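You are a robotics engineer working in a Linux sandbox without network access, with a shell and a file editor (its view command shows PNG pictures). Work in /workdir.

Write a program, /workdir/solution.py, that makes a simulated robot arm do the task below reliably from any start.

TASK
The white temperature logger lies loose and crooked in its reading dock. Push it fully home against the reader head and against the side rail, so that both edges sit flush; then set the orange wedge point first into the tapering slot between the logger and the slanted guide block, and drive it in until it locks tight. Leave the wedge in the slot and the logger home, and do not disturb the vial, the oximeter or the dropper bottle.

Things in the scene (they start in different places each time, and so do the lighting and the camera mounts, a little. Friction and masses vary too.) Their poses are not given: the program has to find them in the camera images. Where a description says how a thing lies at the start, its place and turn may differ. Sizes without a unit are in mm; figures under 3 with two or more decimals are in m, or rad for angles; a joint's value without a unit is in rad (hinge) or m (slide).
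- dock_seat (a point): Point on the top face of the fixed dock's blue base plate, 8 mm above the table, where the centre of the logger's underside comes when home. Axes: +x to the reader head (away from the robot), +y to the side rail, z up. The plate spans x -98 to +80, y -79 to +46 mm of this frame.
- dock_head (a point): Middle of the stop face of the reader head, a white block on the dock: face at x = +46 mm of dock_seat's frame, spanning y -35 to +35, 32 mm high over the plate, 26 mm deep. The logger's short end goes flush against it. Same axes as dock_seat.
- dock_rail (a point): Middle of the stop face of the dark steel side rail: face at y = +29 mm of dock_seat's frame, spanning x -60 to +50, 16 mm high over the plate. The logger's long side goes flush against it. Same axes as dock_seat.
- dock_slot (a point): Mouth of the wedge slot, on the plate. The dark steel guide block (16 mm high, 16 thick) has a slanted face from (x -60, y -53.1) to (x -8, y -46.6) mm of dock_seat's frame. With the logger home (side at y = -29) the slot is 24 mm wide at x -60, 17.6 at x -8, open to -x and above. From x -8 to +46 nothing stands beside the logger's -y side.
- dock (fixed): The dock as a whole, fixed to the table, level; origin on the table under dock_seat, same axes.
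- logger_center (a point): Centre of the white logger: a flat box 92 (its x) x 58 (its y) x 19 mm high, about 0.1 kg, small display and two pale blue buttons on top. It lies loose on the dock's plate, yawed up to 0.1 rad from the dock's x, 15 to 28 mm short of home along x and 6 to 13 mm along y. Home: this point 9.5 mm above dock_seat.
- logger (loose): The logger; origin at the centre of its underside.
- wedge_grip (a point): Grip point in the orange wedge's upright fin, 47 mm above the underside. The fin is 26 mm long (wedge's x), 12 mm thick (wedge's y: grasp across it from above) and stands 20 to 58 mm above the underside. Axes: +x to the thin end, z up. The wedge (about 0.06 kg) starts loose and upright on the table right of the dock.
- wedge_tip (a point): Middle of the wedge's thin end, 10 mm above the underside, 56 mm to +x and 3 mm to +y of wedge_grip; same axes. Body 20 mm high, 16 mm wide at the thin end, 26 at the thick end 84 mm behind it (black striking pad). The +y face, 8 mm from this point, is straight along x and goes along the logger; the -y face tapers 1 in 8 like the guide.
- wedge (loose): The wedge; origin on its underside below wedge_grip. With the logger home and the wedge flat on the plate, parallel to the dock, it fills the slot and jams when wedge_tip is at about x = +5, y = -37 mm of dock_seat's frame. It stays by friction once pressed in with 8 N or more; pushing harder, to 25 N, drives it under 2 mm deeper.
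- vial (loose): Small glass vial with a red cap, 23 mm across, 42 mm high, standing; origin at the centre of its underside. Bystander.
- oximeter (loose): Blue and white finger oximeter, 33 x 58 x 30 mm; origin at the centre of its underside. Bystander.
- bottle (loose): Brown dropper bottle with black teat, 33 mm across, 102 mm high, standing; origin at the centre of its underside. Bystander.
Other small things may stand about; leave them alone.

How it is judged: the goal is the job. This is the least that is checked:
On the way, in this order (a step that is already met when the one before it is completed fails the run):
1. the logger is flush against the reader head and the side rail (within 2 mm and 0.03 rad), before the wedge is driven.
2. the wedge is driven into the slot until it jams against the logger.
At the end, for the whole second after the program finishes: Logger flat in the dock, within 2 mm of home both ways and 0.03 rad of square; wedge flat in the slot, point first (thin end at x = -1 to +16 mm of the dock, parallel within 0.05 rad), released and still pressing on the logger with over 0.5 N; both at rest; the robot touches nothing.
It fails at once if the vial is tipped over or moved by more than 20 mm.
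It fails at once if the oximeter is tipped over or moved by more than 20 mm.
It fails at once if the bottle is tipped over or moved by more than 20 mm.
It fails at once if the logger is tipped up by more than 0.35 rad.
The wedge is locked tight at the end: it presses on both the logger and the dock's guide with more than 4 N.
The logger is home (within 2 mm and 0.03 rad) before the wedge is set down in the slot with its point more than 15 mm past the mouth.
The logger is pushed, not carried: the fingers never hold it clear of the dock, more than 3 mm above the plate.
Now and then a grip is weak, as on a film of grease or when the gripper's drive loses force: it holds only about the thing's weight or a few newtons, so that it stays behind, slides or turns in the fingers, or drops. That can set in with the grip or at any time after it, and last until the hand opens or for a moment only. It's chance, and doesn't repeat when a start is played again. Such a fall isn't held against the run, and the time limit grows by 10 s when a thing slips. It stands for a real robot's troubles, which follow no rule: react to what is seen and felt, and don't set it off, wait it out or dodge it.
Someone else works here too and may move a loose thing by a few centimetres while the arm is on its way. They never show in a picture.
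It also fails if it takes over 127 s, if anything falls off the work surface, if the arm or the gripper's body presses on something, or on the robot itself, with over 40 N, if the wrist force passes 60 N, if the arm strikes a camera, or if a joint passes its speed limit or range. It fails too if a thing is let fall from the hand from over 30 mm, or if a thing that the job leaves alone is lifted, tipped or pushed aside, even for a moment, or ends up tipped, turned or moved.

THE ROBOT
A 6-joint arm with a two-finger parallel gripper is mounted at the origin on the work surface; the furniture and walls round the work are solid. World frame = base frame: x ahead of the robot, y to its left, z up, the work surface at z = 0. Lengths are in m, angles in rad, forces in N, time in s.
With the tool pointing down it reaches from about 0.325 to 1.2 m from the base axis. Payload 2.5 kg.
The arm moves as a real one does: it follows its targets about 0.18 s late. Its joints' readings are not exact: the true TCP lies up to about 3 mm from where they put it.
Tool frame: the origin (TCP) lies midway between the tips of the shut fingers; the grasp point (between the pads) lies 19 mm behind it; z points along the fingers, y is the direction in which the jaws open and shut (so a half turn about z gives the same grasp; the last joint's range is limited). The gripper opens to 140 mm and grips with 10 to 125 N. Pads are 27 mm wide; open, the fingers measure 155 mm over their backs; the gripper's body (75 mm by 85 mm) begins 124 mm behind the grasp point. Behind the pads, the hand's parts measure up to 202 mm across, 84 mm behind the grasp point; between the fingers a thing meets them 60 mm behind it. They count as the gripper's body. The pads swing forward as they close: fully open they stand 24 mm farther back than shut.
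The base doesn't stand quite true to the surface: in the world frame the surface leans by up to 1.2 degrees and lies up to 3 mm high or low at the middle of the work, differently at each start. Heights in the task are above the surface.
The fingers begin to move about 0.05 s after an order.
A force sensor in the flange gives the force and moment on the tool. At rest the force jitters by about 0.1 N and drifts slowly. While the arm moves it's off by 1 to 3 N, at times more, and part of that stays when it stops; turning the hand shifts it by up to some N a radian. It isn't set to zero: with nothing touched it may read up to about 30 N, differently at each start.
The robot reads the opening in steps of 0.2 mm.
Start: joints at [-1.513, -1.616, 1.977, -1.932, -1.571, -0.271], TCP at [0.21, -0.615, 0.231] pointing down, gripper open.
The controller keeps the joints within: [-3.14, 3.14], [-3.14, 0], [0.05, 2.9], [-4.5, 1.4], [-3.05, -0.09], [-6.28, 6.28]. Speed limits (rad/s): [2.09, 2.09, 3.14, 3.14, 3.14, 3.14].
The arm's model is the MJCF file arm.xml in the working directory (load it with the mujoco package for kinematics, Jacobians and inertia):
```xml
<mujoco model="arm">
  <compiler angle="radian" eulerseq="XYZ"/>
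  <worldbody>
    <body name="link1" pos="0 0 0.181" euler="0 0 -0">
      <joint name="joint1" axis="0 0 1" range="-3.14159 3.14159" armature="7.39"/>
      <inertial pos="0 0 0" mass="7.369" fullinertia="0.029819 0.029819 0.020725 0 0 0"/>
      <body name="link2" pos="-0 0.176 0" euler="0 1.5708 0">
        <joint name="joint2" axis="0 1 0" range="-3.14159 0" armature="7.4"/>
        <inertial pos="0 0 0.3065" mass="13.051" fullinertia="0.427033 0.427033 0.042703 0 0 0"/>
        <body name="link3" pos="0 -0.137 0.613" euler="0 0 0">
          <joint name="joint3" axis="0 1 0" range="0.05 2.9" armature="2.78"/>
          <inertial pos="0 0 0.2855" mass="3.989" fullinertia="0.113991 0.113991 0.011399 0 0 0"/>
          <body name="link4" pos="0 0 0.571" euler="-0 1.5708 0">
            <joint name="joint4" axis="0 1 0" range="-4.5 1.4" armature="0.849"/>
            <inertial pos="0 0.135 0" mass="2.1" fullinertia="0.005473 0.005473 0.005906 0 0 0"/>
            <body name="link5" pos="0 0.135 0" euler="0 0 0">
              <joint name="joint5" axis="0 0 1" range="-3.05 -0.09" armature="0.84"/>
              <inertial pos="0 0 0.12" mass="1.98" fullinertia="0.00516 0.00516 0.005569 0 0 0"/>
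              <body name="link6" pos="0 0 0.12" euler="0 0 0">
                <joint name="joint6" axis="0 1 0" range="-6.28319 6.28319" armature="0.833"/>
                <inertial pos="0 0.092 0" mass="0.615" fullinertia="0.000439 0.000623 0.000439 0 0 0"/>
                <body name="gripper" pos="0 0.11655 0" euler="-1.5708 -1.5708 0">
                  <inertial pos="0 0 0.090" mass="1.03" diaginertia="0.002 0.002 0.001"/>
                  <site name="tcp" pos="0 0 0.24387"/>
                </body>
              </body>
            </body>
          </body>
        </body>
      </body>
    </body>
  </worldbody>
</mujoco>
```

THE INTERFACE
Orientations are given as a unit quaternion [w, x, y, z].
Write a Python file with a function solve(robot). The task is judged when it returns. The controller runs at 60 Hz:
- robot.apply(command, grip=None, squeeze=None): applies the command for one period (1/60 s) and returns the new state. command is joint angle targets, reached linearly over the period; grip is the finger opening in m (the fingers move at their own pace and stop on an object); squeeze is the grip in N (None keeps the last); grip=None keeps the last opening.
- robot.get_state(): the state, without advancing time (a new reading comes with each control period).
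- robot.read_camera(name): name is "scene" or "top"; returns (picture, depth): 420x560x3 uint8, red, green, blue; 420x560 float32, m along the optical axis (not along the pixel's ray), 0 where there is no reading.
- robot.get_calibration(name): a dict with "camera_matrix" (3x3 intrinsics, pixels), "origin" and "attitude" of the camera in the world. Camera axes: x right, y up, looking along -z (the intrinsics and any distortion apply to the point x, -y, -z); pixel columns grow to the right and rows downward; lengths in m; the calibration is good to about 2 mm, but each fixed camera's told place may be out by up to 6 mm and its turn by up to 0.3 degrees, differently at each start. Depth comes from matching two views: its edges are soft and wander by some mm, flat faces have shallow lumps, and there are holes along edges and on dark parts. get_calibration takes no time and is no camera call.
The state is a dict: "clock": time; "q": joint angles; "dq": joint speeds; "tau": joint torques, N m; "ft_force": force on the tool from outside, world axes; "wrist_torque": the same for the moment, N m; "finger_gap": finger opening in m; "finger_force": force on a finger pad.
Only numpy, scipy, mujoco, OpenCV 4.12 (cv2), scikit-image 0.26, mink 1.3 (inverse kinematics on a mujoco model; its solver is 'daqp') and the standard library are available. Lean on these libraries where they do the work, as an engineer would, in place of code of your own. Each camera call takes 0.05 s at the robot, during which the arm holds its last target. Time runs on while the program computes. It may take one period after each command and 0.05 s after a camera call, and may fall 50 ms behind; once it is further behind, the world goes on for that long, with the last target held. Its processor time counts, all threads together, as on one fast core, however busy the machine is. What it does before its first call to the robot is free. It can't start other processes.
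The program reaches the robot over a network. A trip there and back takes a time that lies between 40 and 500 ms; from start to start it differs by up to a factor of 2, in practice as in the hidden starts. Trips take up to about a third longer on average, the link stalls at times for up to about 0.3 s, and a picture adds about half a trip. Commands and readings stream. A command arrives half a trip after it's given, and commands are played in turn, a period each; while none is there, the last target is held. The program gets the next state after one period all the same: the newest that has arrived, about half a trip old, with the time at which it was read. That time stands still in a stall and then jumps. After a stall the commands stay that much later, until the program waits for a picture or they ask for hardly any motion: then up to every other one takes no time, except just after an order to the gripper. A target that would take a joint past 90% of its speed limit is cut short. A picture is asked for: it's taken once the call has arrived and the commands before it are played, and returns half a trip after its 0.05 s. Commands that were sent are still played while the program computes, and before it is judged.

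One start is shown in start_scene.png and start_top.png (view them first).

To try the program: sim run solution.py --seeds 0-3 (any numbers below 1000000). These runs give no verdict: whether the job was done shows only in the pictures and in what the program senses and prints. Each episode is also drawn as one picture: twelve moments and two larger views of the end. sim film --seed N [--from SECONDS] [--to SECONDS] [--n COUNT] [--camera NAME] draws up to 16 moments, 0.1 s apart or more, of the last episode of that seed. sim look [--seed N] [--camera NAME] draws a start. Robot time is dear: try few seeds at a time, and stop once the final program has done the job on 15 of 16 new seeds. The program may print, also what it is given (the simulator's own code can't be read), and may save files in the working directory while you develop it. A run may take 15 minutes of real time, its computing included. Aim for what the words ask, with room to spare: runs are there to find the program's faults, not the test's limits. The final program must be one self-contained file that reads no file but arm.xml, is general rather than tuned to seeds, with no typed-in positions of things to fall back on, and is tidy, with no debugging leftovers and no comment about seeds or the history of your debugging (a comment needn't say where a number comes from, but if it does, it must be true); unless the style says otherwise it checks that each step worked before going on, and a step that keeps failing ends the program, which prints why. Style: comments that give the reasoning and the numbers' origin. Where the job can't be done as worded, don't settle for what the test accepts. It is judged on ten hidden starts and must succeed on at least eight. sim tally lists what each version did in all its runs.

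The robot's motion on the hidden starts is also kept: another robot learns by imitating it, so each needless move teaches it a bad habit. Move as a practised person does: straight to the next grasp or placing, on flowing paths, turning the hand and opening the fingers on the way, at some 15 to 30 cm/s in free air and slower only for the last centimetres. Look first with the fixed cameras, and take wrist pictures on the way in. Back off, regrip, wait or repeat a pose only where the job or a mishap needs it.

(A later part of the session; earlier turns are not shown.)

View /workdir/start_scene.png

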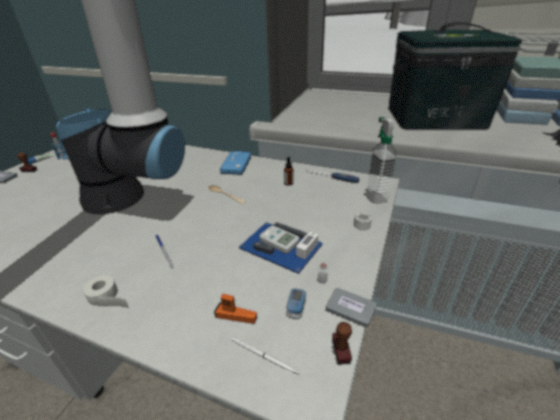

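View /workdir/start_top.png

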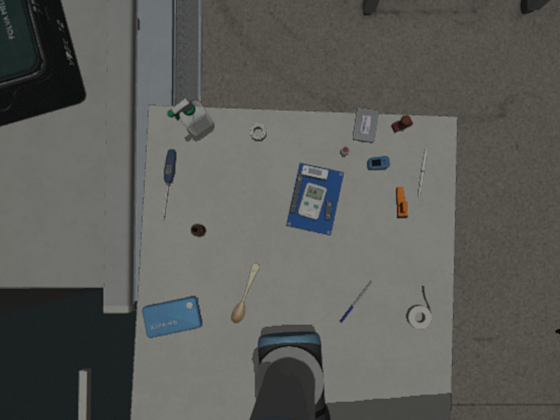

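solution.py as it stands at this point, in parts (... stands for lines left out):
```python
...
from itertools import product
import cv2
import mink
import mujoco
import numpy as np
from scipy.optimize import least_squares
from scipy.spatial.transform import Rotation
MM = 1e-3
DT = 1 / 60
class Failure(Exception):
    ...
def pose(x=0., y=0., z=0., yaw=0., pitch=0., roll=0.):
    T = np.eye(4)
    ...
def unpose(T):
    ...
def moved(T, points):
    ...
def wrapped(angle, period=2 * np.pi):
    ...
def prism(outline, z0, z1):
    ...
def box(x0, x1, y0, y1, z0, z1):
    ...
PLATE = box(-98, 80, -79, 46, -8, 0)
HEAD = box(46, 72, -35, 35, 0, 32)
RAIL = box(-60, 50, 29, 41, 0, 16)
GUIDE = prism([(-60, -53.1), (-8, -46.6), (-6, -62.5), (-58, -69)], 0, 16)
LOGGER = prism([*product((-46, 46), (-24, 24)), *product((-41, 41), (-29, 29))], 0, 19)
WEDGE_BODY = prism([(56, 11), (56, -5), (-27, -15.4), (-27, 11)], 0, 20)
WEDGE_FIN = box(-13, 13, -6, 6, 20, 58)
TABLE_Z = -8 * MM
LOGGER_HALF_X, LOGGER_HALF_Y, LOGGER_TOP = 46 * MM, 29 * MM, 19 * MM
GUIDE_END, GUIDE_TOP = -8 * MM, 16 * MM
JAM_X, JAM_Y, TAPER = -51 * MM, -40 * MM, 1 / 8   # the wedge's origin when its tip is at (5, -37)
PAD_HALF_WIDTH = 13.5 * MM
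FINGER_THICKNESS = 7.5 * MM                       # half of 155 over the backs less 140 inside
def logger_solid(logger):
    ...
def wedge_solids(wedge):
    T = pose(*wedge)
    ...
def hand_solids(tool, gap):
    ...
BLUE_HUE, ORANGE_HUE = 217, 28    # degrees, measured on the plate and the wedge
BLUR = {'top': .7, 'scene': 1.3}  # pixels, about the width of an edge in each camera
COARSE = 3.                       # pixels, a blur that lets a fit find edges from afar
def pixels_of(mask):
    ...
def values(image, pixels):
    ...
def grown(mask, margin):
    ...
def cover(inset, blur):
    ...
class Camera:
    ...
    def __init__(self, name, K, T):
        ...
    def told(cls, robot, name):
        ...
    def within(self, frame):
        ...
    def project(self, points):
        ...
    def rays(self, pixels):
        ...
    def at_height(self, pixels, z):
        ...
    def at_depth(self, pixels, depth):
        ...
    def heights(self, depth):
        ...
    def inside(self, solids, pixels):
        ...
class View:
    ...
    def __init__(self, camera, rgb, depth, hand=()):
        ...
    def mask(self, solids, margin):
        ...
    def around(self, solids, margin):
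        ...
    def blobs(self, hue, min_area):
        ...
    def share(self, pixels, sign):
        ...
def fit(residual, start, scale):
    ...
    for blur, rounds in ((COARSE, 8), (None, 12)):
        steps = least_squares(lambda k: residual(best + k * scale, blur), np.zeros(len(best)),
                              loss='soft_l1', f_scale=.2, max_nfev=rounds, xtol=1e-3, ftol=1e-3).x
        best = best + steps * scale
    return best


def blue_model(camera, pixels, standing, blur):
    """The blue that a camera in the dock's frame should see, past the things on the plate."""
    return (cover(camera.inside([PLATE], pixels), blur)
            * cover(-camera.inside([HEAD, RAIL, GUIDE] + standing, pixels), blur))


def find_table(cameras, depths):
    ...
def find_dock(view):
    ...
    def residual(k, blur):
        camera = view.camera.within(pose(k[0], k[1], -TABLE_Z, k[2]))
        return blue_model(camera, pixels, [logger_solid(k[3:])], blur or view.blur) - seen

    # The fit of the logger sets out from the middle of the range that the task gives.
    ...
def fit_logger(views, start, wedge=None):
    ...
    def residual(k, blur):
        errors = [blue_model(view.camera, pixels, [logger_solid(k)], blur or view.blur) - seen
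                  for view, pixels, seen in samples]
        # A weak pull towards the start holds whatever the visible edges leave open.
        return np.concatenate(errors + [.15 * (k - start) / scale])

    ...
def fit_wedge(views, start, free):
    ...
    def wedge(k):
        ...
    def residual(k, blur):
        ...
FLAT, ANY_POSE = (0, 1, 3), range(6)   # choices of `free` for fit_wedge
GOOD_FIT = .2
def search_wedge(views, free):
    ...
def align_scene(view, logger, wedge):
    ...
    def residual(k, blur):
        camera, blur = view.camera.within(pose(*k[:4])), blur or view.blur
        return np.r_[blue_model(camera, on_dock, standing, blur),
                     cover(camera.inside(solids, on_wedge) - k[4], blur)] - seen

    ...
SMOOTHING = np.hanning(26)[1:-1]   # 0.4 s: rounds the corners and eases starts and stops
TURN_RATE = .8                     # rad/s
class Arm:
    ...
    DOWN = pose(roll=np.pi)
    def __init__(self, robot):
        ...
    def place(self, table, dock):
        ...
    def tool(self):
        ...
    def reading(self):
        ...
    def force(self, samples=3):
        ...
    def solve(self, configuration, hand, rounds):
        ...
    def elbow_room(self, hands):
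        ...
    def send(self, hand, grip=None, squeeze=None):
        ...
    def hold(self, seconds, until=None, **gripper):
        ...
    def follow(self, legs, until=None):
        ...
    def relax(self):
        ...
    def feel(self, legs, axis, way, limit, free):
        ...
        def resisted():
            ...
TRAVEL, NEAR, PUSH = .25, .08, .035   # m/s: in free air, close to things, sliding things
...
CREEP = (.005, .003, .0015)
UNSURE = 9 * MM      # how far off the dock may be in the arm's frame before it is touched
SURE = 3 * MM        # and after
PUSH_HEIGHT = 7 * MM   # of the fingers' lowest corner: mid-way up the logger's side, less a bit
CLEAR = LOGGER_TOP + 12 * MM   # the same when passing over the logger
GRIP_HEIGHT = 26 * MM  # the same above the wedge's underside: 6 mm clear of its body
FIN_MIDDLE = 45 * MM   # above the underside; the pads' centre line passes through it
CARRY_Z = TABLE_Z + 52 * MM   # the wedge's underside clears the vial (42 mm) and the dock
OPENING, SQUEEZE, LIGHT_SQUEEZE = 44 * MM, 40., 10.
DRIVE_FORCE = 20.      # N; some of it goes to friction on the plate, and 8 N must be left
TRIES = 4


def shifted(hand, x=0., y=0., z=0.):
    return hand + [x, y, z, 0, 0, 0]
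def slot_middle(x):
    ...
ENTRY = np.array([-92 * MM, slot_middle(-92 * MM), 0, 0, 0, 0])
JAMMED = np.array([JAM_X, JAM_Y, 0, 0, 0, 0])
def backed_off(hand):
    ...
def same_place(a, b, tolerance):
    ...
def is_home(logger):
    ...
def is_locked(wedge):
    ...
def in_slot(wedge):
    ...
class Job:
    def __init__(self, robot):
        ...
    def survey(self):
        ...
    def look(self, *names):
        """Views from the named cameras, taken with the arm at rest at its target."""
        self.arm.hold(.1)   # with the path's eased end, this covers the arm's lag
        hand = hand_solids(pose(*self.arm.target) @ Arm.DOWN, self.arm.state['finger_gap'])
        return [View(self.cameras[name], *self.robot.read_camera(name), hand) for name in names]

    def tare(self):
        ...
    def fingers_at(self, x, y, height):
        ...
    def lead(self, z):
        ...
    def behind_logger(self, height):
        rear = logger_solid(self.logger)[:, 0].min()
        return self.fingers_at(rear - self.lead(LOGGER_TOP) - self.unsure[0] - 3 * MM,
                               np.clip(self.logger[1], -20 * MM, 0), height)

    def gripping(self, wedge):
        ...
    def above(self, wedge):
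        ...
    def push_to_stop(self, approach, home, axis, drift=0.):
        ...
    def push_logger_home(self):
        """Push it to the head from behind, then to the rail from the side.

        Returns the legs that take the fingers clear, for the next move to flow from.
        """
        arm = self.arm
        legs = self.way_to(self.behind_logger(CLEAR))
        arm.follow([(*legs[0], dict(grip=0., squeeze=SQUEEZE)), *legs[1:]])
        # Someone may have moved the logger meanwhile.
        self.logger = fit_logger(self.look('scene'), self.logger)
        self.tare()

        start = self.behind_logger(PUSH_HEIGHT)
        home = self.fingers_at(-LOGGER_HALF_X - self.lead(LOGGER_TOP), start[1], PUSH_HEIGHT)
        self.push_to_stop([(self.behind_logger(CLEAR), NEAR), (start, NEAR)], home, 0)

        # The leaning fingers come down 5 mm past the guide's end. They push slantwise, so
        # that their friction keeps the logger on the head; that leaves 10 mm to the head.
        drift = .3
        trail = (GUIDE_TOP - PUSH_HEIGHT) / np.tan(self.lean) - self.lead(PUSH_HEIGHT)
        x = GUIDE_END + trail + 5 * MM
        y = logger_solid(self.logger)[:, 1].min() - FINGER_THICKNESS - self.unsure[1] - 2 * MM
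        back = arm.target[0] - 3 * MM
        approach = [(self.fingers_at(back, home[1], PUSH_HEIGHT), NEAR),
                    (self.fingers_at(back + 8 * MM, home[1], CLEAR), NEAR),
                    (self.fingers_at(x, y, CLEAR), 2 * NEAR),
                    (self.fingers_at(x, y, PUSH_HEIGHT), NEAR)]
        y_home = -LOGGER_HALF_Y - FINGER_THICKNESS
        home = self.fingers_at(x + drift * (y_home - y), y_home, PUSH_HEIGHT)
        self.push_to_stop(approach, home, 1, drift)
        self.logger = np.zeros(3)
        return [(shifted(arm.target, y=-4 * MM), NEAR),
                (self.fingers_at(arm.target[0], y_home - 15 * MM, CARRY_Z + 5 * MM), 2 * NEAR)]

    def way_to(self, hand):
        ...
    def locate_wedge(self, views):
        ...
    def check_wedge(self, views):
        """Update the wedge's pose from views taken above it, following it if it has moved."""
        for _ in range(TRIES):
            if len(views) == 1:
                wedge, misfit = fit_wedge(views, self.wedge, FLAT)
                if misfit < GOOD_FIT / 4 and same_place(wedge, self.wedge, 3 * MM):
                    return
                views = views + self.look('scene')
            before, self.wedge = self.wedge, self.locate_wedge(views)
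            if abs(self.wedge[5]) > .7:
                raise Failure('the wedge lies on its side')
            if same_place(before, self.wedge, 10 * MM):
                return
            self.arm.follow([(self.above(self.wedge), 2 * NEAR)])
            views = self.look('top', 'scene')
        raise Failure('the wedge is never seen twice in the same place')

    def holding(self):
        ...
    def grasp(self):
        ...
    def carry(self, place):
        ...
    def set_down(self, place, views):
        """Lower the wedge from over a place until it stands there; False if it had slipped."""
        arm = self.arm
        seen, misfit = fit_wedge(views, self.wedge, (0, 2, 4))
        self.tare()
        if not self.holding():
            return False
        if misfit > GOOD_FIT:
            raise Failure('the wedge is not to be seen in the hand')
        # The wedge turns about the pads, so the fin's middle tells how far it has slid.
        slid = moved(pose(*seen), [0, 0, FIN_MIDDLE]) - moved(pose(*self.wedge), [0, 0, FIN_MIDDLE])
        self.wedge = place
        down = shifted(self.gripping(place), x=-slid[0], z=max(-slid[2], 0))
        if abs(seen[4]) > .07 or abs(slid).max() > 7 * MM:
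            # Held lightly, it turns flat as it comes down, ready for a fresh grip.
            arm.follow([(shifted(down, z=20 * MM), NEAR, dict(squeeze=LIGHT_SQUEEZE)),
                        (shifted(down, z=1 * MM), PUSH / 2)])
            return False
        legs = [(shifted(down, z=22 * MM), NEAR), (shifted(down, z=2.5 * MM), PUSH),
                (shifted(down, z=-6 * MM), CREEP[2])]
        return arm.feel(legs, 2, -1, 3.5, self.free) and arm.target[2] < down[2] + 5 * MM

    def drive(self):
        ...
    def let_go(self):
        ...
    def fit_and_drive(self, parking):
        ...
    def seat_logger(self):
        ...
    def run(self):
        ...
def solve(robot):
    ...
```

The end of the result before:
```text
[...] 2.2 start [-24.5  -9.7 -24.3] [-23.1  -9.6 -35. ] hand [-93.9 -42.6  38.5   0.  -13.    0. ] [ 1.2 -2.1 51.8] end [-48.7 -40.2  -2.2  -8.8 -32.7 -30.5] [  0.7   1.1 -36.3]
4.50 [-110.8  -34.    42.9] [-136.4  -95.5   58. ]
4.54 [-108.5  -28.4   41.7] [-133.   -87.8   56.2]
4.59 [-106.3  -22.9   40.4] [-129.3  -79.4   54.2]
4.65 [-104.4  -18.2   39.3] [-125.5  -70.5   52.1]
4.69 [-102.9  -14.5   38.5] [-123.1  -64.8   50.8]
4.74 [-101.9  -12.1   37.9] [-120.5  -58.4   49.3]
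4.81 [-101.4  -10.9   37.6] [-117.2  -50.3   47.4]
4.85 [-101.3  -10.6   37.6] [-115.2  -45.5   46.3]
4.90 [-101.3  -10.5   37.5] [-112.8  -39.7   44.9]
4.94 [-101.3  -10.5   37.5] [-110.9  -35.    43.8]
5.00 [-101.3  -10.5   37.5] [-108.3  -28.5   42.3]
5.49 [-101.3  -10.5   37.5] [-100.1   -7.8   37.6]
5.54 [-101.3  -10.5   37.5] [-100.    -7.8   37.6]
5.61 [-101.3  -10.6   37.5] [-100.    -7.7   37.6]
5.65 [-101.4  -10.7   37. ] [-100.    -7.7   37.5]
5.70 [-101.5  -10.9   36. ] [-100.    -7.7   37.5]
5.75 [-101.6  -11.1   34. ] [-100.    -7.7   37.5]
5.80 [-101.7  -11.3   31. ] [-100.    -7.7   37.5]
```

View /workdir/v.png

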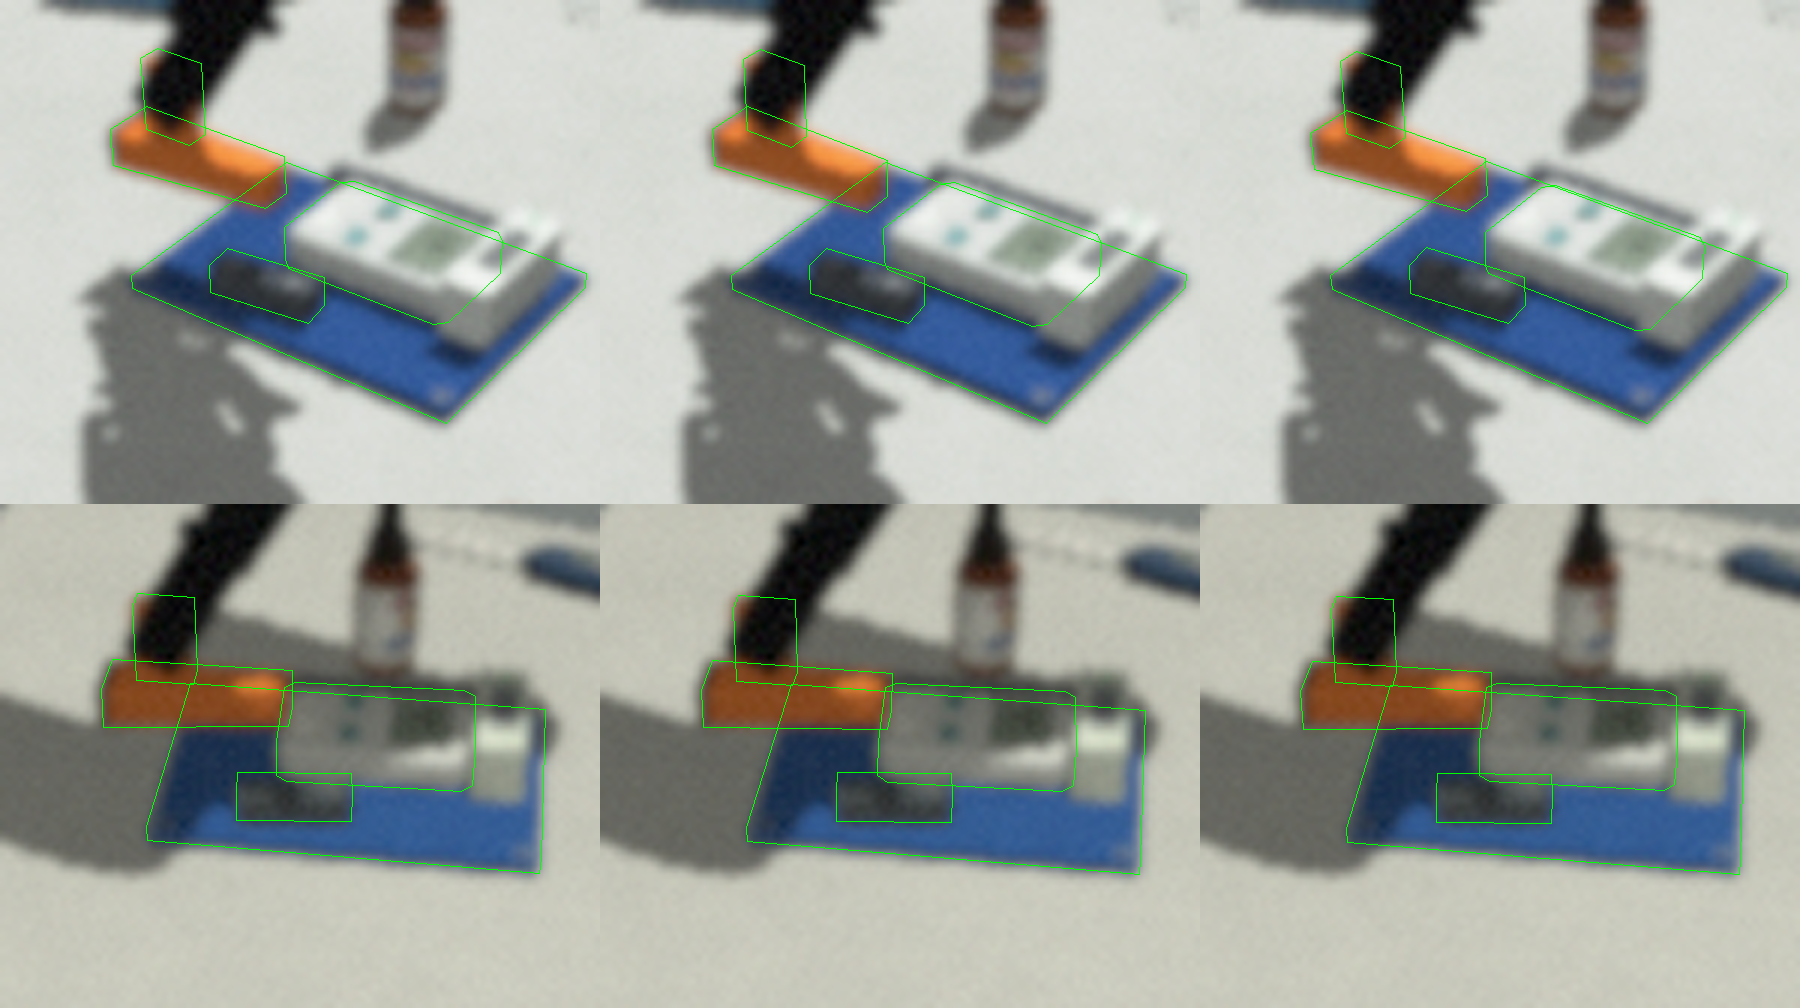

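```bash
cd /workdir; cat > t10.py <<'E'
import pickle,glob,numpy as np,solution,sol2,cv2
np.set_printoptions(precision=1,suppress=True,linewidth=220)
D=[]
for f in sorted(glob.glob('data/c*.pkl')):
    d=pickle.load(open(f,'rb'));D.append(({n:d[n+'_cal'] for n in('top','scene')},{n:d[n][0] for n in('top','scene')}))
class R:
    def __init__(s,d):s.d=d
    def get_state(s):return dict(q=np.array([-1.513, -1.616, 1.977, -1.932, -1.571, -0.271]),ft_force=np.zeros(3))
    def get_calibration(s,n):return s.d[0][n]
    def read_camera(s,n):return s.d[1][n]
I=[]
for M in(solution,sol2):
 for z0 in(-8,-6,-4):
  M.PLATE=M.box(-98, 80, -79, 46, z0, 0);print(M.__name__,z0);row=[]
  for d in D:
    J=M.Job(R(d));v=M.View(J.cameras['scene'],*d[1]['scene']);px=v.around([M.PLATE],4);e=M.blue_model(v.camera,px,[M.logger_solid(J.logger)],1.3)-v.share(px,1)
    print('  ','%.1f'%(e**2).sum(),(M.fit_logger([v],J.logger)-J.logger)*1e3,(M.fit_wedge([v],J.wedge,M.FLAT)[0]-J.wedge)*1e3)
    im=np.full((60,100),128.);p=px-px.min(0);k=(p[:,0]<100)&(p[:,1]<60);im[p[k,1],p[k,0]]+=e[k]*250;row.append(im)
  I.append(np.hstack(row))
cv2.imwrite('v.png',cv2.resize(np.clip(np.vstack(I),0,255).astype('u1'),None,fx=4,fy=4,interpolation=0))
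E
python t10.py
```

View /workdir/v.png

```text
solution -8
   35.2 [ 0.5 -0.3 16. ] [ 0.6 -1.7  0.   9.4  0.   0. ]
   45.0 [ 0.1 -0.2 12.3] [-0.1 -2.1  0.  14.   0.   0. ]
   34.1 [ 0.7 -0.8 -5.4] [-0.  -0.3  0.   2.3  0.   0. ]
   44.6 [-0.2 -1.3 20.6] [ 1.2 -1.3  0.  -0.9  0.   0. ]
solution -6
   22.9 [ 0.3 -0.  13.2] [ 0.  -1.1  0.   8.3  0.   0. ]
   34.9 [-0.1  0.4 13.4] [-0.3 -1.5  0.  14.1  0.   0. ]
   26.9 [ 0.5  0.5 -3.3] [-0.  -0.2  0.   3.5  0.   0. ]
   29.9 [-0.4 -0.7 21.7] [ 0.9 -1.   0.  -1.6  0.   0. ]
solution -4
   17.5 [-0.1  0.6 14.9] [-0.6 -0.3  0.   7.1  0.   0. ]
   32.2 [-0.4  1.2 19.1] [-0.4 -0.9  0.  14.9  0.   0. ]
   25.5 [ 0.3  2.3 -5.8] [-0.1 -0.2  0.   4.9  0.   0. ]
   22.6 [-0.7  0.1 25.3] [ 0.5 -0.6  0.  -2.4  0.   0. ]
sol2 -8
   53.0 [ 0.7 -0.6  7.8] [ 0.8 -1.6  0.   5.3  0.   0. ]
   43.9 [ 0.  -0.7 15.4] [-0.2 -2.   0.  10.5  0.   0. ]
   34.2 [ 0.6 -0.6 -5.3] [-0.  -0.4  0.   7.1  0.   0. ]
   46.3 [ 0.6 -1.9  2. ] [ 0.9 -1.2  0.  -0.4  0.   0. ]
sol2 -6
   39.7 [ 0.4 -0.3  8.8] [ 0.3 -1.1  0.   4.5  0.   0. ]
   32.6 [-0.1 -0.2 15.5] [-0.3 -1.5  0.  10.4  0.   0. ]
   25.6 [ 0.4  0.6 -3. ] [-0.  -0.3  0.   8.2  0.   0. ]
   33.2 [ 0.3 -1.5  1.9] [ 0.6 -0.9  0.  -0.5  0.   0. ]
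sol2 -4
   33.9 [ 0.1  0.1 11.1] [-0.2 -0.4  0.   3.5  0.   0. ]
   29.0 [-0.3  0.6 19.3] [-0.5 -0.9  0.  10.7  0.   0. ]
   22.7 [ 0.3  2.1 -4.9] [-0.1 -0.3  0.   9.4  0.   0. ]
   27.4 [-0.  -0.9  5.3] [ 0.2 -0.5  0.  -1.   0.   0. ]
```

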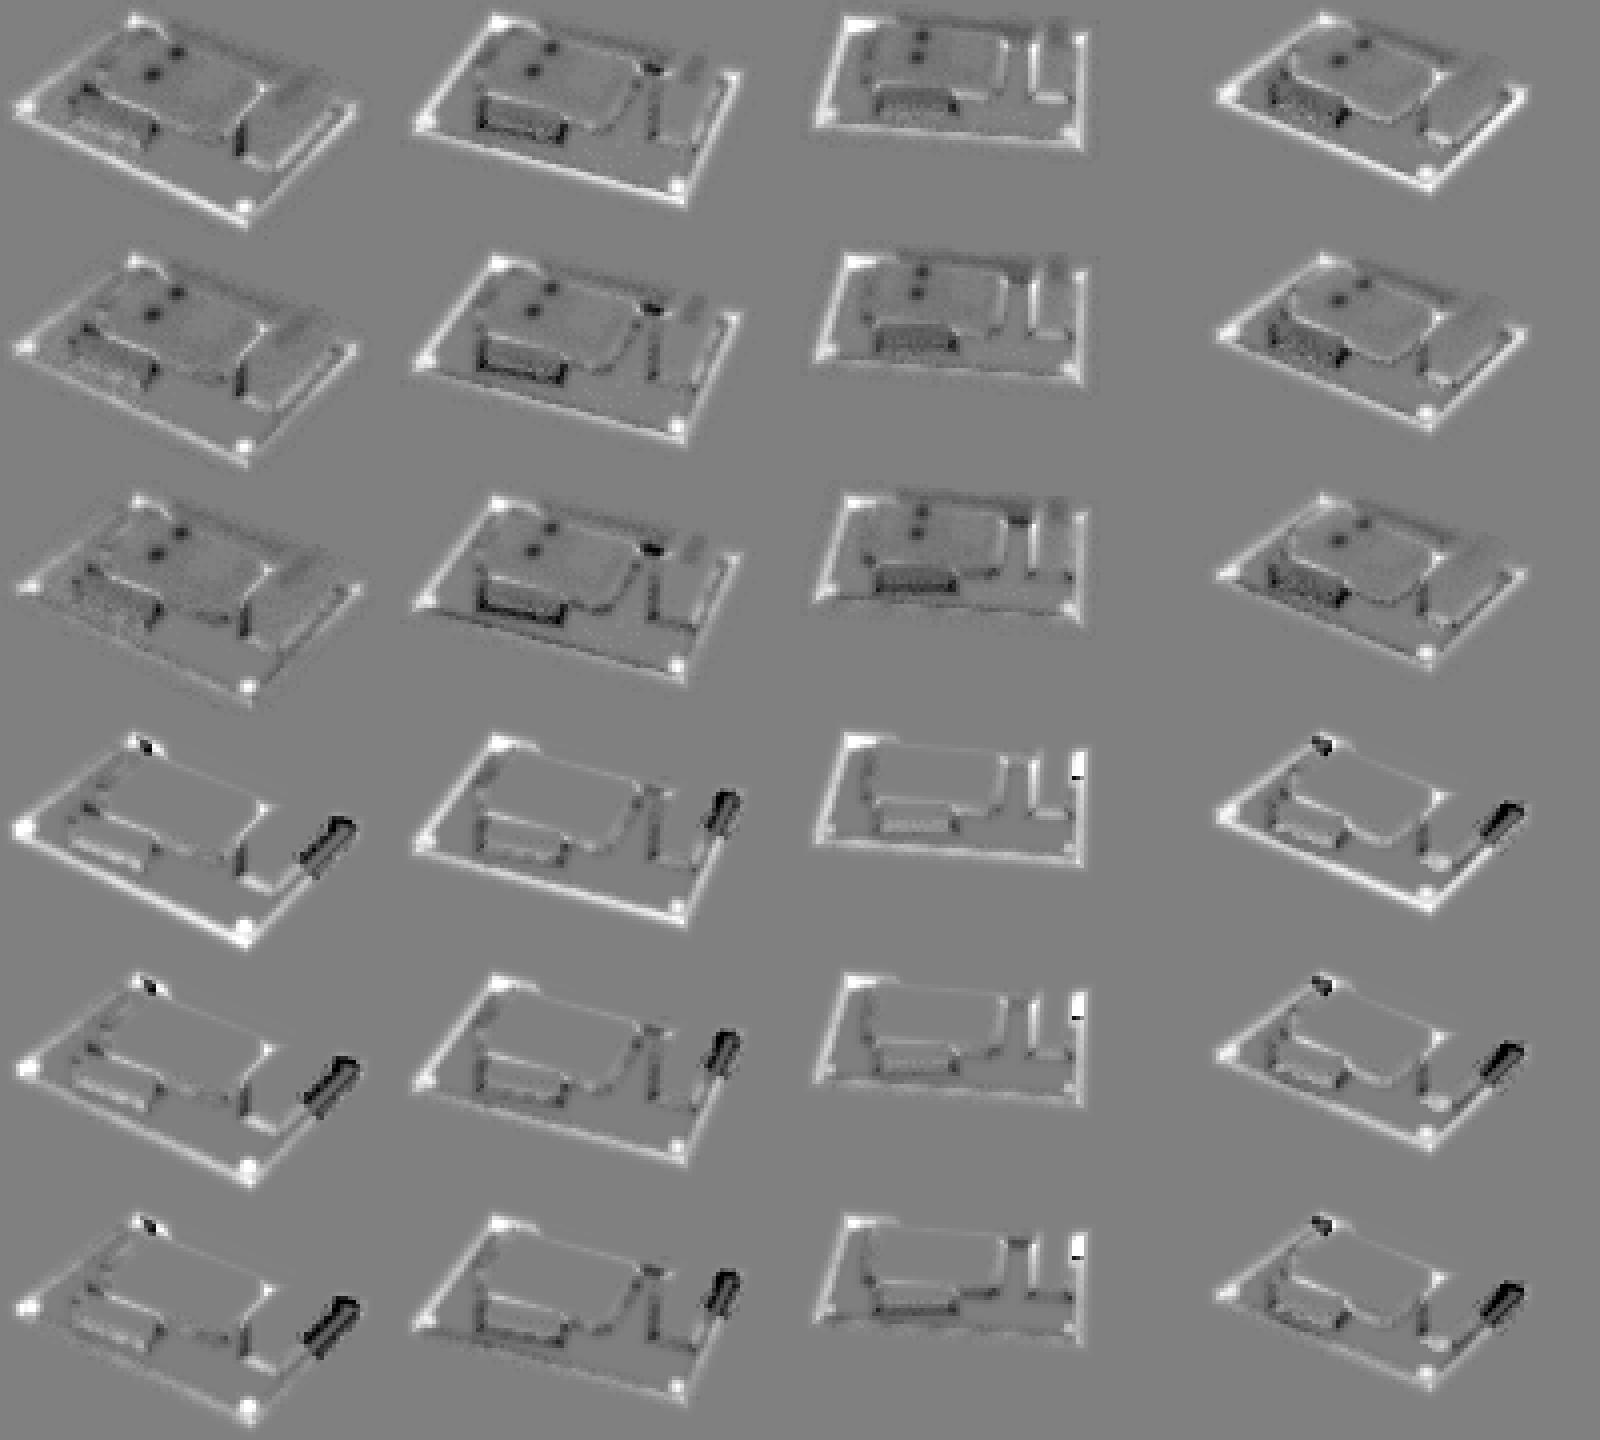

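```bash
cd /workdir; cat > e4.py <<'E'
exec(open('ed.py').read())
rep("def blue_model(camera, pixels, standing, blur):","def blue_model(camera, pixels, standing, blur, shrink=0.):")
rep("camera.inside([PLATE], pixels), blur)","camera.inside([PLATE], pixels) - shrink, blur)")
rep("blue_model(camera, on_dock, standing, blur),","blue_model(camera, on_dock, standing, blur, k[4]),")
rep("""blur or view.blur
        return np.r_[blue""","""blur or view.blur
        # The last parameter shrinks both outlines, as the bright table does.
        return np.r_[blue""")
rep("self.arm.hold(.1)   # with the path's eased end, this covers the arm's lag","self.arm.hold(.3)   # the arm lags by 0.18 s and takes a little more to settle")
rep("dict(grip=0., squeeze=SQUEEZE)), *legs[1:]])","dict(grip=PUSH_GAP, squeeze=SQUEEZE)), *legs[1:]])")
rep("(self.fingers_at(back + 8 * MM, home[1], CLEAR), NEAR),","(self.fingers_at(back + 8 * MM, home[1], CLEAR), NEAR, dict(grip=0.)),")
rep("OPENING, SQUEEZE,","PUSH_GAP = 18 * MM     # two fingers apart square the logger as they push; shut ones do not\nOPENING, SQUEEZE,")
rep("np.clip(self.logger[1], -20 * MM, 0)","np.clip(self.logger[1], -15 * MM, 0)")
rep("if same_place(before, self.wedge, 10 * MM):","if same_place(before, self.wedge, 40 * MM):   # near enough to have been seen well")
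rep('''        down = shifted(self.gripping(place), x=-slid[0], z=max(-slid[2], 0))
        if abs(seen[4]) > .07 or abs(slid).max() > 7 * MM:
''','''        down = shifted(self.gripping(place), x=-slid[0])
        drop = max(-slid[2], 0)
        if abs(seen[4]) > .07 or abs(slid).max() > 7 * MM:
''')
rep('''(shifted(down, z=20 * MM), NEAR, dict(squeeze=LIGHT_SQUEEZE)),
                        (shifted(down, z=1 * MM), PUSH / 2)])''','''(shifted(down, z=drop + 20 * MM), NEAR, dict(squeeze=LIGHT_SQUEEZE)),
                        (shifted(down, z=drop), PUSH / 2)])''')
rep('''        legs = [(shifted(down, z=22 * MM), NEAR), (shifted(down, z=2.5 * MM), PUSH),
                (shifted(down, z=-6 * MM), CREEP[2])]
        return arm.feel(legs, 2, -1, 3.5, self.free) and arm.target[2] < down[2] + 5 * MM
''','''        legs = [(shifted(down, z=22 * MM), NEAR), (shifted(down, z=max(drop, 1 * MM) + 1.5 * MM), PUSH),
                (shifted(down, z=-6 * MM), CREEP[2])]
        return arm.feel(legs, 2, -1, 3.5, self.free) and arm.target[2] < down[2] + drop + 5 * MM
''')
open('solution.py','w').write(s)
E
python e4.py; python t9.py | grep start | grep '^0'
cat > pull.in <<'E'
def _after(J):
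    a=J.arm;a.hold(1.5);J.grasp();a.hold(.6);f=a.force(10);n=len(a.forces)
    a.follow([(shifted(a.target,x=-.006),.002)]);a.hold(.5)
    F=np.array(a.forces[n:])@a.dock[:3,:3]-f;print('PULL',F[::12,0])
E
cat solution.py trace.py.in pull.in > dev.py; sim run dev.py --seeds 2-5
```

```text
0 start [-20.6  -8.1 -93.3] [-20.3  -9.3 -62.3] hand [-95.5 -42.6  42.3   0.   -7.3   0. ] [ 0.8 -1.5 14. ] end [ -49.6  -41.4    1.1    3.9   -4.7 -114.1] [ -1.1   0.1 -21. ]
0 start [-24.3 -10.5 -21.3] [-24.4  -9.6 -45.8] hand [-93.6 -42.6  40.3   0.  -10.3   0. ] [-0.2 -1.5 47.8] end [-49.7 -38.9  -0.1   2.6  19.8 162.6] [ -0.1  -0.1 -37.1]
seed 2: ran (40.6 s, 0.1 s of it while the program computed)
  peaks (forces smoothed over 0.04 s; joint_speed as a share of its limit): {'wrist_N': 36.47, 'joint_speed': 0.23}; upsets: ['wedge was moved 19 mm at 3.5 s']
  printed:
    0.0 search_wedge [  28.8 -246.3   -8.  -131.     0.     0. ] 0.000
    0.0 align_scene [-10.9   4.2  -4.4  -3.1]
    0.0 survey dock [ 553.1   66.9    8.7 -205.    -2.    18. ] lean 33 logger [-20.6  -8.1 -93.3] pk [0. 0. 0.]
    5.2 fit_logger [-20.4 -10.  -43.5]
    9.6 push_to_stop shift [ 0.2 -0. ] pk [-6.5 -1.3 -1.2]
    13.2 push_to_stop shift [ 0.  -5.6] pk [-17.6  -5.7   7.3]
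    15.1 fit_logger [-0.6 -1.   0.8]
    15.1 fit_wedge [  47.8 -251.5   -8.  -110.9    0.     0. ] 0.000
    15.9 fit_wedge [  47.5 -251.5   -8.9 -144.2  -47.6   26.1] 0.000
    15.9 fit_wedge [  46.8 -252.    -8.  -128.8    0.     0. ] 0.000
    18.4 grasp True at [0.2 0.  0.3] gap 10.2 F [0.7 1.5 5.4] pk [ 1.6  2.4 14.4]
    20.5 carry True at [ 53.1 -79.1   0. ] gap 10.2 F [-0.4  1.7 -0.1] pk [-1.9  2.6  8.6]
    20.8 fit_logger [ 0.9 -1.6  9.3]
    20.8 fit_wedge [-94.3 -42.6  44.4   0.  -10.1   0. ] 0.000
    24.7 set_down True at [ 2.7 -0.  -0. ] gap 10.2 F [-0.6  0.1  4.6] pk [ 1.3 -1.   5.1]
    28.4 drive True at [ 3.2 -0.2  0.2] gap 10.2 F [-20.3   0.2  13.5] pk [-21.5  -1.9  19.3]
    29.9 let_go None at [ 9.  -0.2  9.1] gap 44.0 F [-0.4 -0.3 -0.1] pk [-30.2   1.2  23.1]
    30.2 fit_wedge [ -49.5  -41.4    1.2    3.5   -3.5 -114.1] 0.003
    30.2 fit_wedge [-48.8 -40.1   0.    1.1   0.    0. ] 0.008
    30.2 fit_logger [ -1.   -0.  -17.4]
    Done: the logger is home and the wedge is locked.
    34.5 grasp True at [ 0.1 -0.   0.2] gap 10.2 F [ 0.8 -0.4  4.4] pk [2.4 1.8 7.8]
    PULL [-0.  -0.3  0.4 -0.3  1.8  4.7  7.   7.8  2.3  2.1  2.4  2.4  2.5  2.4  2.   2.3  2.   2.3  2.4  2.1]
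    end 39.0
seed 3: ran (57.69 s, 0.11 s of it while the program computed)
  peaks (forces smoothed over 0.04 s; joint_speed as a share of its limit): {'wrist_N': 29.84, 'joint_speed': 0.26}; upsets: ['wedge was moved 25 mm at 3.1 s']
  printed:
    0.0 search_wedge [ -54.1 -181.    -8.   -52.     0.     0. ] 0.000
    0.0 align_scene [-0.1  6.  -4.3 -6.4]
    0.0 survey dock [600.8  -8.8   7.8  42.5 -20.    1.3] lean 25 logger [-27.2 -10.4 -67.7] pk [0. 0. 0.]
    4.8 fit_logger [-26.7 -12.2 -71.5]
    9.3 push_to_stop shift [-0.2  0. ] pk [-6.6  1.3  2.4]
    15.7 push_to_stop shift [-0.   1.8] pk [-19.6  -6.7  11.2]
    17.3 fit_logger [-0.3 -0.4 -0.7]
    17.3 fit_wedge [ -64.9 -159.3   -8.   -35.2    0.     0. ] 0.000
    18.2 fit_wedge [ -66.3 -158.2   -9.1  -20.5   39.4   62.7] 0.000
    18.2 fit_wedge [ -65.5 -159.5   -8.   -60.5    0.     0. ] 0.000
    20.5 grasp True at [0.1 0.  0.2] gap 10.2 F [ 0.2 -0.6  6.9] pk [ 2.1 -1.3 20.5]
    21.9 carry True at [ 15.9 -68.7  -0.3] gap 11.1 F [ 1.4  0.  -1.3] pk [ 1.9 -2.1  6.2]
    22.2 fit_logger [-0.1 -1.6 12.1]
    22.2 fit_wedge [-96.7 -42.6  38.7   0.   70.5   0. ] 0.000
    24.6 set_down False at [ 1.5  0.  12. ] gap 9.7 F [-0.2  0.4  0.2] pk [-0.7  1.1  0.7]
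    26.1 let_go None at [ 5.8  0.1 21.5] gap 44.0 F [-0.9  0.7 -1.2] pk [-1.7  1.2 -1.9]
    26.4 fit_wedge [-94.4 -40.3  -0.4 -87.7  12.9  97.4] 0.000
    26.4 fit_wedge [ -94.3  -42.     0.  -100.     0.     0. ] 0.013
    26.4 fit_logger [ 0.3 -3.1 19.7]
    29.2 grasp True at [0.1 0.1 0.2] gap 10.2 F [0.  4.  5.3] pk [-1.   8.6 14.5]
    31.1 drive True at [-8.   0.9  0.2] gap 10.2 F [-20.3   5.6  20.1] pk [-20.3  13.3  20.6]
    32.6 let_go None at [-4.4  0.6  8.5] gap 44.0 F [-0.4 -0.8 -0.6] pk [-22.7   5.3  20.7]
    32.9 fit_wedge [-60.1 -37.7  -0.5  19.4  66.6 163. ] 0.006
    32.9 fit_wedge [-58.6 -40.6   0.  -75.6   0.    0. ] 0.031
    32.9 fit_logger [ -0.4  -1.  -46.6]
    35.9 grasp True at [0.1 0.1 0.2] gap 11.6 F [1.  2.7 9. ] pk [ 2.2  6.3 25. ]
    36.9 carry True at [ 33.6  -0.7 -15.7] gap 10.2 F [-0.9 -0.7 -1.1] pk [ -3.9 -12.5  25. ]
    37.2 fit_logger [ 0.1 -3.2 16.7]
    37.2 fit_wedge [-92.8 -42.6  43.    0.  -38.4   0. ] 0.000
    41.7 set_down True at [ 2.6 -0.  -0.9] gap 10.2 F [-0.8  0.3  4.2] pk [-1.6 -0.8  4.8]
    45.6 drive True at [ 3.3 -0.  -0.9] gap 10.2 F [-20.   -3.7  11. ] pk [-20.3  -3.9  13.9]
    47.1 let_go None at [7.6 0.  8.7] gap 44.0 F [-0.5 -0.3  0.4] pk [-23.7  -4.3  12. ]
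    47.4 fit_wedge [-50.3 -38.2   0.7  53.5  66.  143. ] 0.006
    47.4 fit_wedge [-49.1 -40.4   0.   -2.7   0.    0. ] 0.012
    47.4 fit_logger [ -0.6  -0.2 -37. ]
    Done: the logger is home and the wedge is locked.
    51.6 grasp True at [0.1 0.1 0.2] gap 10.2 F [0.8 1.2 4.9] pk [ 2.6  4.7 15.3]
    PULL [-0.2 -0.3 -0.2 -0.   2.   4.8  9.4  9.3  1.5  1.6  1.7  1.7  1.2  1.8  1.5  1.2  1.   1.2  1.1  1.4]
    end 56.0
seed 4: ran (55.29 s, 0.09 s of it while the program computed)
  peaks (forces smoothed over 0.04 s; joint_speed as a share of its limit): {'wrist_N': 57.85, 'joint_speed': 0.22}
  printed:
    0.0 search_wedge [  49.5 -237.9   -8.   136.9    0.     0. ] 0.000
    0.0 align_scene [-0.3 -0.2  4.7  0.9]
    0.0 survey dock [ 597.6   46.1    7.4 -215.7   11.7   -7. ] lean 27 logger [-20.5 -10.9 -63.6] pk [0. 0. 0.]
    5.2 fit_logger [-18.8 -12.7 -35.5]
    10.2 push_to_stop shift [3.6 0. ] pk [-6.3 -1.4  2.4]
    15.3 push_to_stop shift [ 0.  -1.5] pk [-16.7  -5.6   9.4]
    17.1 fit_logger [-0.3 -0.6  2.7]
    17.1 fit_wedge [  50.1 -237.7   -8.   143.4    0.     0. ] 0.000
    19.3 grasp True at [0.1 0.  0.2] gap 10.4 F [-1.1  0.6  5.5] pk [-2.4  1.8 16.6]
    21.3 carry True at [ 44.7 -61.5   0. ] gap 10.0 F [-1.1  0.2 -1.4] pk [-2.3 -2.1  5. ]
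    21.7 fit_logger [ 2.7 -2.1 35.8]
    21.7 fit_wedge [-96.  -42.6  40.    0.   17.6   0. ] 0.000
    24.0 set_down True at [ 3.2 -0.   5.3] gap 10.0 F [-1.7 -0.1  4.9] pk [-1.8  0.9  5.4]
    27.4 drive True at [ 3.6 -0.4  5.6] gap 10.0 F [-20.2  -2.1  17. ] pk [-20.6  -2.3  17.4]
    29.0 let_go None at [ 7.7 -0.4 13.9] gap 44.0 F [-1.1  0.4  0.3] pk [-28.7  -3.1  25.4]
    29.3 fit_wedge [-50.  -38.3   4.6   7.3  89.5 186.5] 0.003
    29.3 fit_wedge [-49.1 -40.4   0.   -6.6   0.    0. ] 0.033
    29.3 fit_logger [-0.1  0.8 -7.9]
    32.2 grasp False at [0.  0.8 0.7] gap 20.1 F [-3.3 23.8 16.2] pk [-7.  37.7 27.5]
    33.6 let_go None at [ 7.8 -1.5 13. ] gap 44.0 F [ 0.  -0.  -1.8] pk [-10.9  51.5  35.1]
    33.8 fit_wedge [-50.  -39.3   2.8 -28.2  35.6 148.4] 0.000
    33.8 fit_wedge [-49.6 -41.    0.  -30.1   0.    0. ] 0.004
    33.8 fit_logger [ -0.5   0.9 -38.8]
    37.0 grasp True at [0.1 0.2 0.3] gap 10.6 F [0.4 5.4 1.6] pk [ 1.4 10.8  3.5]
    38.2 drive True at [ 2.1 -0.3  0. ] gap 10.6 F [-20.2   2.4  18.6] pk [-20.9   4.4  19.1]
    39.8 let_go None at [ 7.2 -0.5 10.2] gap 44.0 F [-0.  -0.  -1.8] pk [-29.7   2.4  26.1]
    40.0 fit_wedge [-50.  -38.2   2.7  10.8  55.5 192.8] 0.000
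    40.0 fit_wedge [-49.5 -40.4   0.   -0.3   0.    0. ] 0.029
    40.0 fit_logger [ -0.2   0.9 -14.6]
    43.1 grasp False at [-0.2  1.4  0.8] gap 18.3 F [-7.1 36.2 26.1] pk [-9.6 50.1 35.7]
    44.6 let_go None at [ 6.2 -0.7 11.6] gap 44.0 F [-0.5  0.9 -0.6] pk [-10.3  64.5  49.1]
    44.9 fit_wedge [-49.7 -39.3   1.3 -29.5  -8.7 150.9] 0.000
    44.9 fit_wedge [-49.4 -41.1   0.  -27.3   0.    0. ] 0.000
    44.9 fit_logger [ -0.4   1.  -39.6]
    Stopped: the wedge could not be driven in
    49.2 grasp False at [0.3 1.4 0.9] gap 16.2 F [-2.2 35.1 26.4] pk [-3.2 52.  38.6]
    PULL [-0.1 -0.3 -0.4 -0.   2.2  3.4  6.8  9.2 12.1 15.2 18.2 21.1 23.1 27.1 29.9 32.8 35.7 38.5 32.6 31.1]
    end 53.6
seed 5: ran (62.08 s, 0.1 s of it while the program computed)
  peaks (forces smoothed over 0.04 s; joint_speed as a share of its limit): {'wrist_N': 41.07, 'joint_speed': 0.24}
  printed:
    0.0 search_wedge [-166.7 -246.    -8.  -294.7    0.     0. ] 0.000
    0.0 align_scene [ 2.2 -2.3  1.7  3.8]
    0.0 survey dock [ 651.9   16.1    8.1 -112.     3.4   15.6] lean 25 logger [-28.  -10.9 -88.8] pk [0. 0. 0.]
    5.0 fit_logger [-27.6 -10.6 -76.4]
    9.0 push_to_stop shift [-1.  0.] pk [-5.9 -1.2  2.1]
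    14.7 push_to_stop shift [0.  0.2] pk [-13.5  -6.2   6.7]
    16.8 fit_logger [-0.3 -0.7  4. ]
    16.8 fit_wedge [-166.5 -246.3   -8.  -302.4    0.     0. ] 0.000
    18.8 grasp True at [ 0.1 -0.1  0.2] gap 10.2 F [ 1.7 -1.5  2.5] pk [ 3.8 -2.3  4.3]
    19.7 carry False at [ 5.9 -1.8 31.9] gap 2.1 F [ 0.5  0.5 -1. ] pk [1.9 1.3 5.3]
    21.1 let_go None at [13.9 -3.6 49.5] gap 44.0 F [ 0.5 -0.2  0.7] pk [4.3 9.8 4.1]
    21.4 fit_wedge [-165.8 -245.8   -8.3 -327.9  -33.8   14.8] 0.003
    21.4 fit_wedge [-166.6 -245.9   -8.  -314.     0.     0. ] 0.000
    21.4 fit_logger [ 0.1 -0.3 12.3]
    24.0 grasp True at [ 0.2 -0.1  0.4] gap 10.2 F [ 1.6 -1.5  5.2] pk [ 3.  -2.9 10.2]
    25.9 carry True at [-17.4 -48.1  -0. ] gap 10.2 F [-0.  -0.7 -0.9] pk [ 2.2 -3.1 11.6]
    26.2 fit_logger [ 0.6 -1.2 29.6]
    26.2 fit_wedge [-93.  -42.6  41.5   0.  -32.4   0. ] 0.000
    30.3 set_down True at [ 2.5 -0.   0.8] gap 10.2 F [-1.1  0.   4.3] pk [-1.3  1.1  5. ]
    33.5 drive True at [ 2.2 -0.4  1. ] gap 10.2 F [-20.5  -2.6  15.9] pk [-20.9  -2.8  16.4]
    34.9 let_go None at [ 5.9 -0.3  9.2] gap 44.0 F [-0.2 -0.1  0. ] pk [-26.3  -3.2  20.9]
    35.2 fit_wedge [ -49.1  -42.8    0.6  -21.   -24.  -156. ] 0.005
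    35.2 fit_wedge [-48.5 -40.8   0.  -22.7   0.    0. ] 0.018
    35.2 fit_logger [ -0.4   0.2 -27.8]
    37.9 grasp True at [ 0.1 -2.1  1. ] gap 12.8 F [-10.5 -33.5  24.5] pk [-16.6 -43.8  34.7]
    38.9 carry True at [ 41.2   4.8 -16.6] gap 10.2 F [ 0.  -0.4 -1.8] pk [-12.7 -30.5 -32.8]
    39.1 fit_logger [-1.1 -2.  34.3]
    39.1 fit_wedge [-91.2 -42.6  41.2   0.  -11.3   0. ] 0.000
    42.1 set_down True at [-0.2 -0.   2.9] gap 10.2 F [-0.7  0.2  4. ] pk [-0.9  1.5  4.4]
    46.0 drive True at [ 2.1 -0.9  3.2] gap 10.2 F [-20.   -1.6  16.5] pk [-20.2  -6.3  16.8]
    47.3 let_go None at [10.6 -0.9 21.6] gap 44.0 F [0.1 0.1 0.1] pk [-24.5   5.1  20.1]
    47.6 fit_wedge [ -49.2  -42.8    1.3  -21.6  -14.4 -157.6] 0.007
    47.6 fit_wedge [-48.5 -40.7   0.  -20.6   0.    0. ] 0.031
    47.6 fit_logger [ -0.4   0.2 -28.5]
    50.1 grasp False at [ 0.  -1.1  0.7] gap 16.2 F [ -8.  -27.6  17.1] pk [-13.5 -44.9  26.3]
    51.6 let_go None at [ 7.9  1.5 18. ] gap 44.0 F [-0.6 -0.  -1.3] pk [-16.5 -43.7  28.8]
    51.9 fit_wedge [ -49.9  -41.9    0.6    3.4  -13.4 -140.9] 0.002
    51.9 fit_wedge [-49.9 -39.5   0.    2.7   0.    0. ] 0.014
    51.9 fit_logger [-0.5 -0.7 -5.8]
    Stopped: the wedge could not be driven in
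    56.1 grasp True at [ 0.1 -0.2  0.4] gap 10.2 F [-0.7 -3.4  1.3] pk [ -1.9 -11.9   4.5]
    PULL [-0.1  0.1  0.4  0.9  3.5  6.2  8.8  8.   4.3  3.9  3.9  4.   4.   4.   4.   3.8  4.   3.8  3.7  3.8]
    end 60.5
seed 2 drawn, picture: /workdir/pics/film_19_2.png
seed 3 drawn, picture: /workdir/pics/film_19_3.png
seed 4 drawn, picture: /workdir/pics/film_19_4.png
seed 5 drawn, picture: /workdir/pics/film_19_5.png
4 run
```

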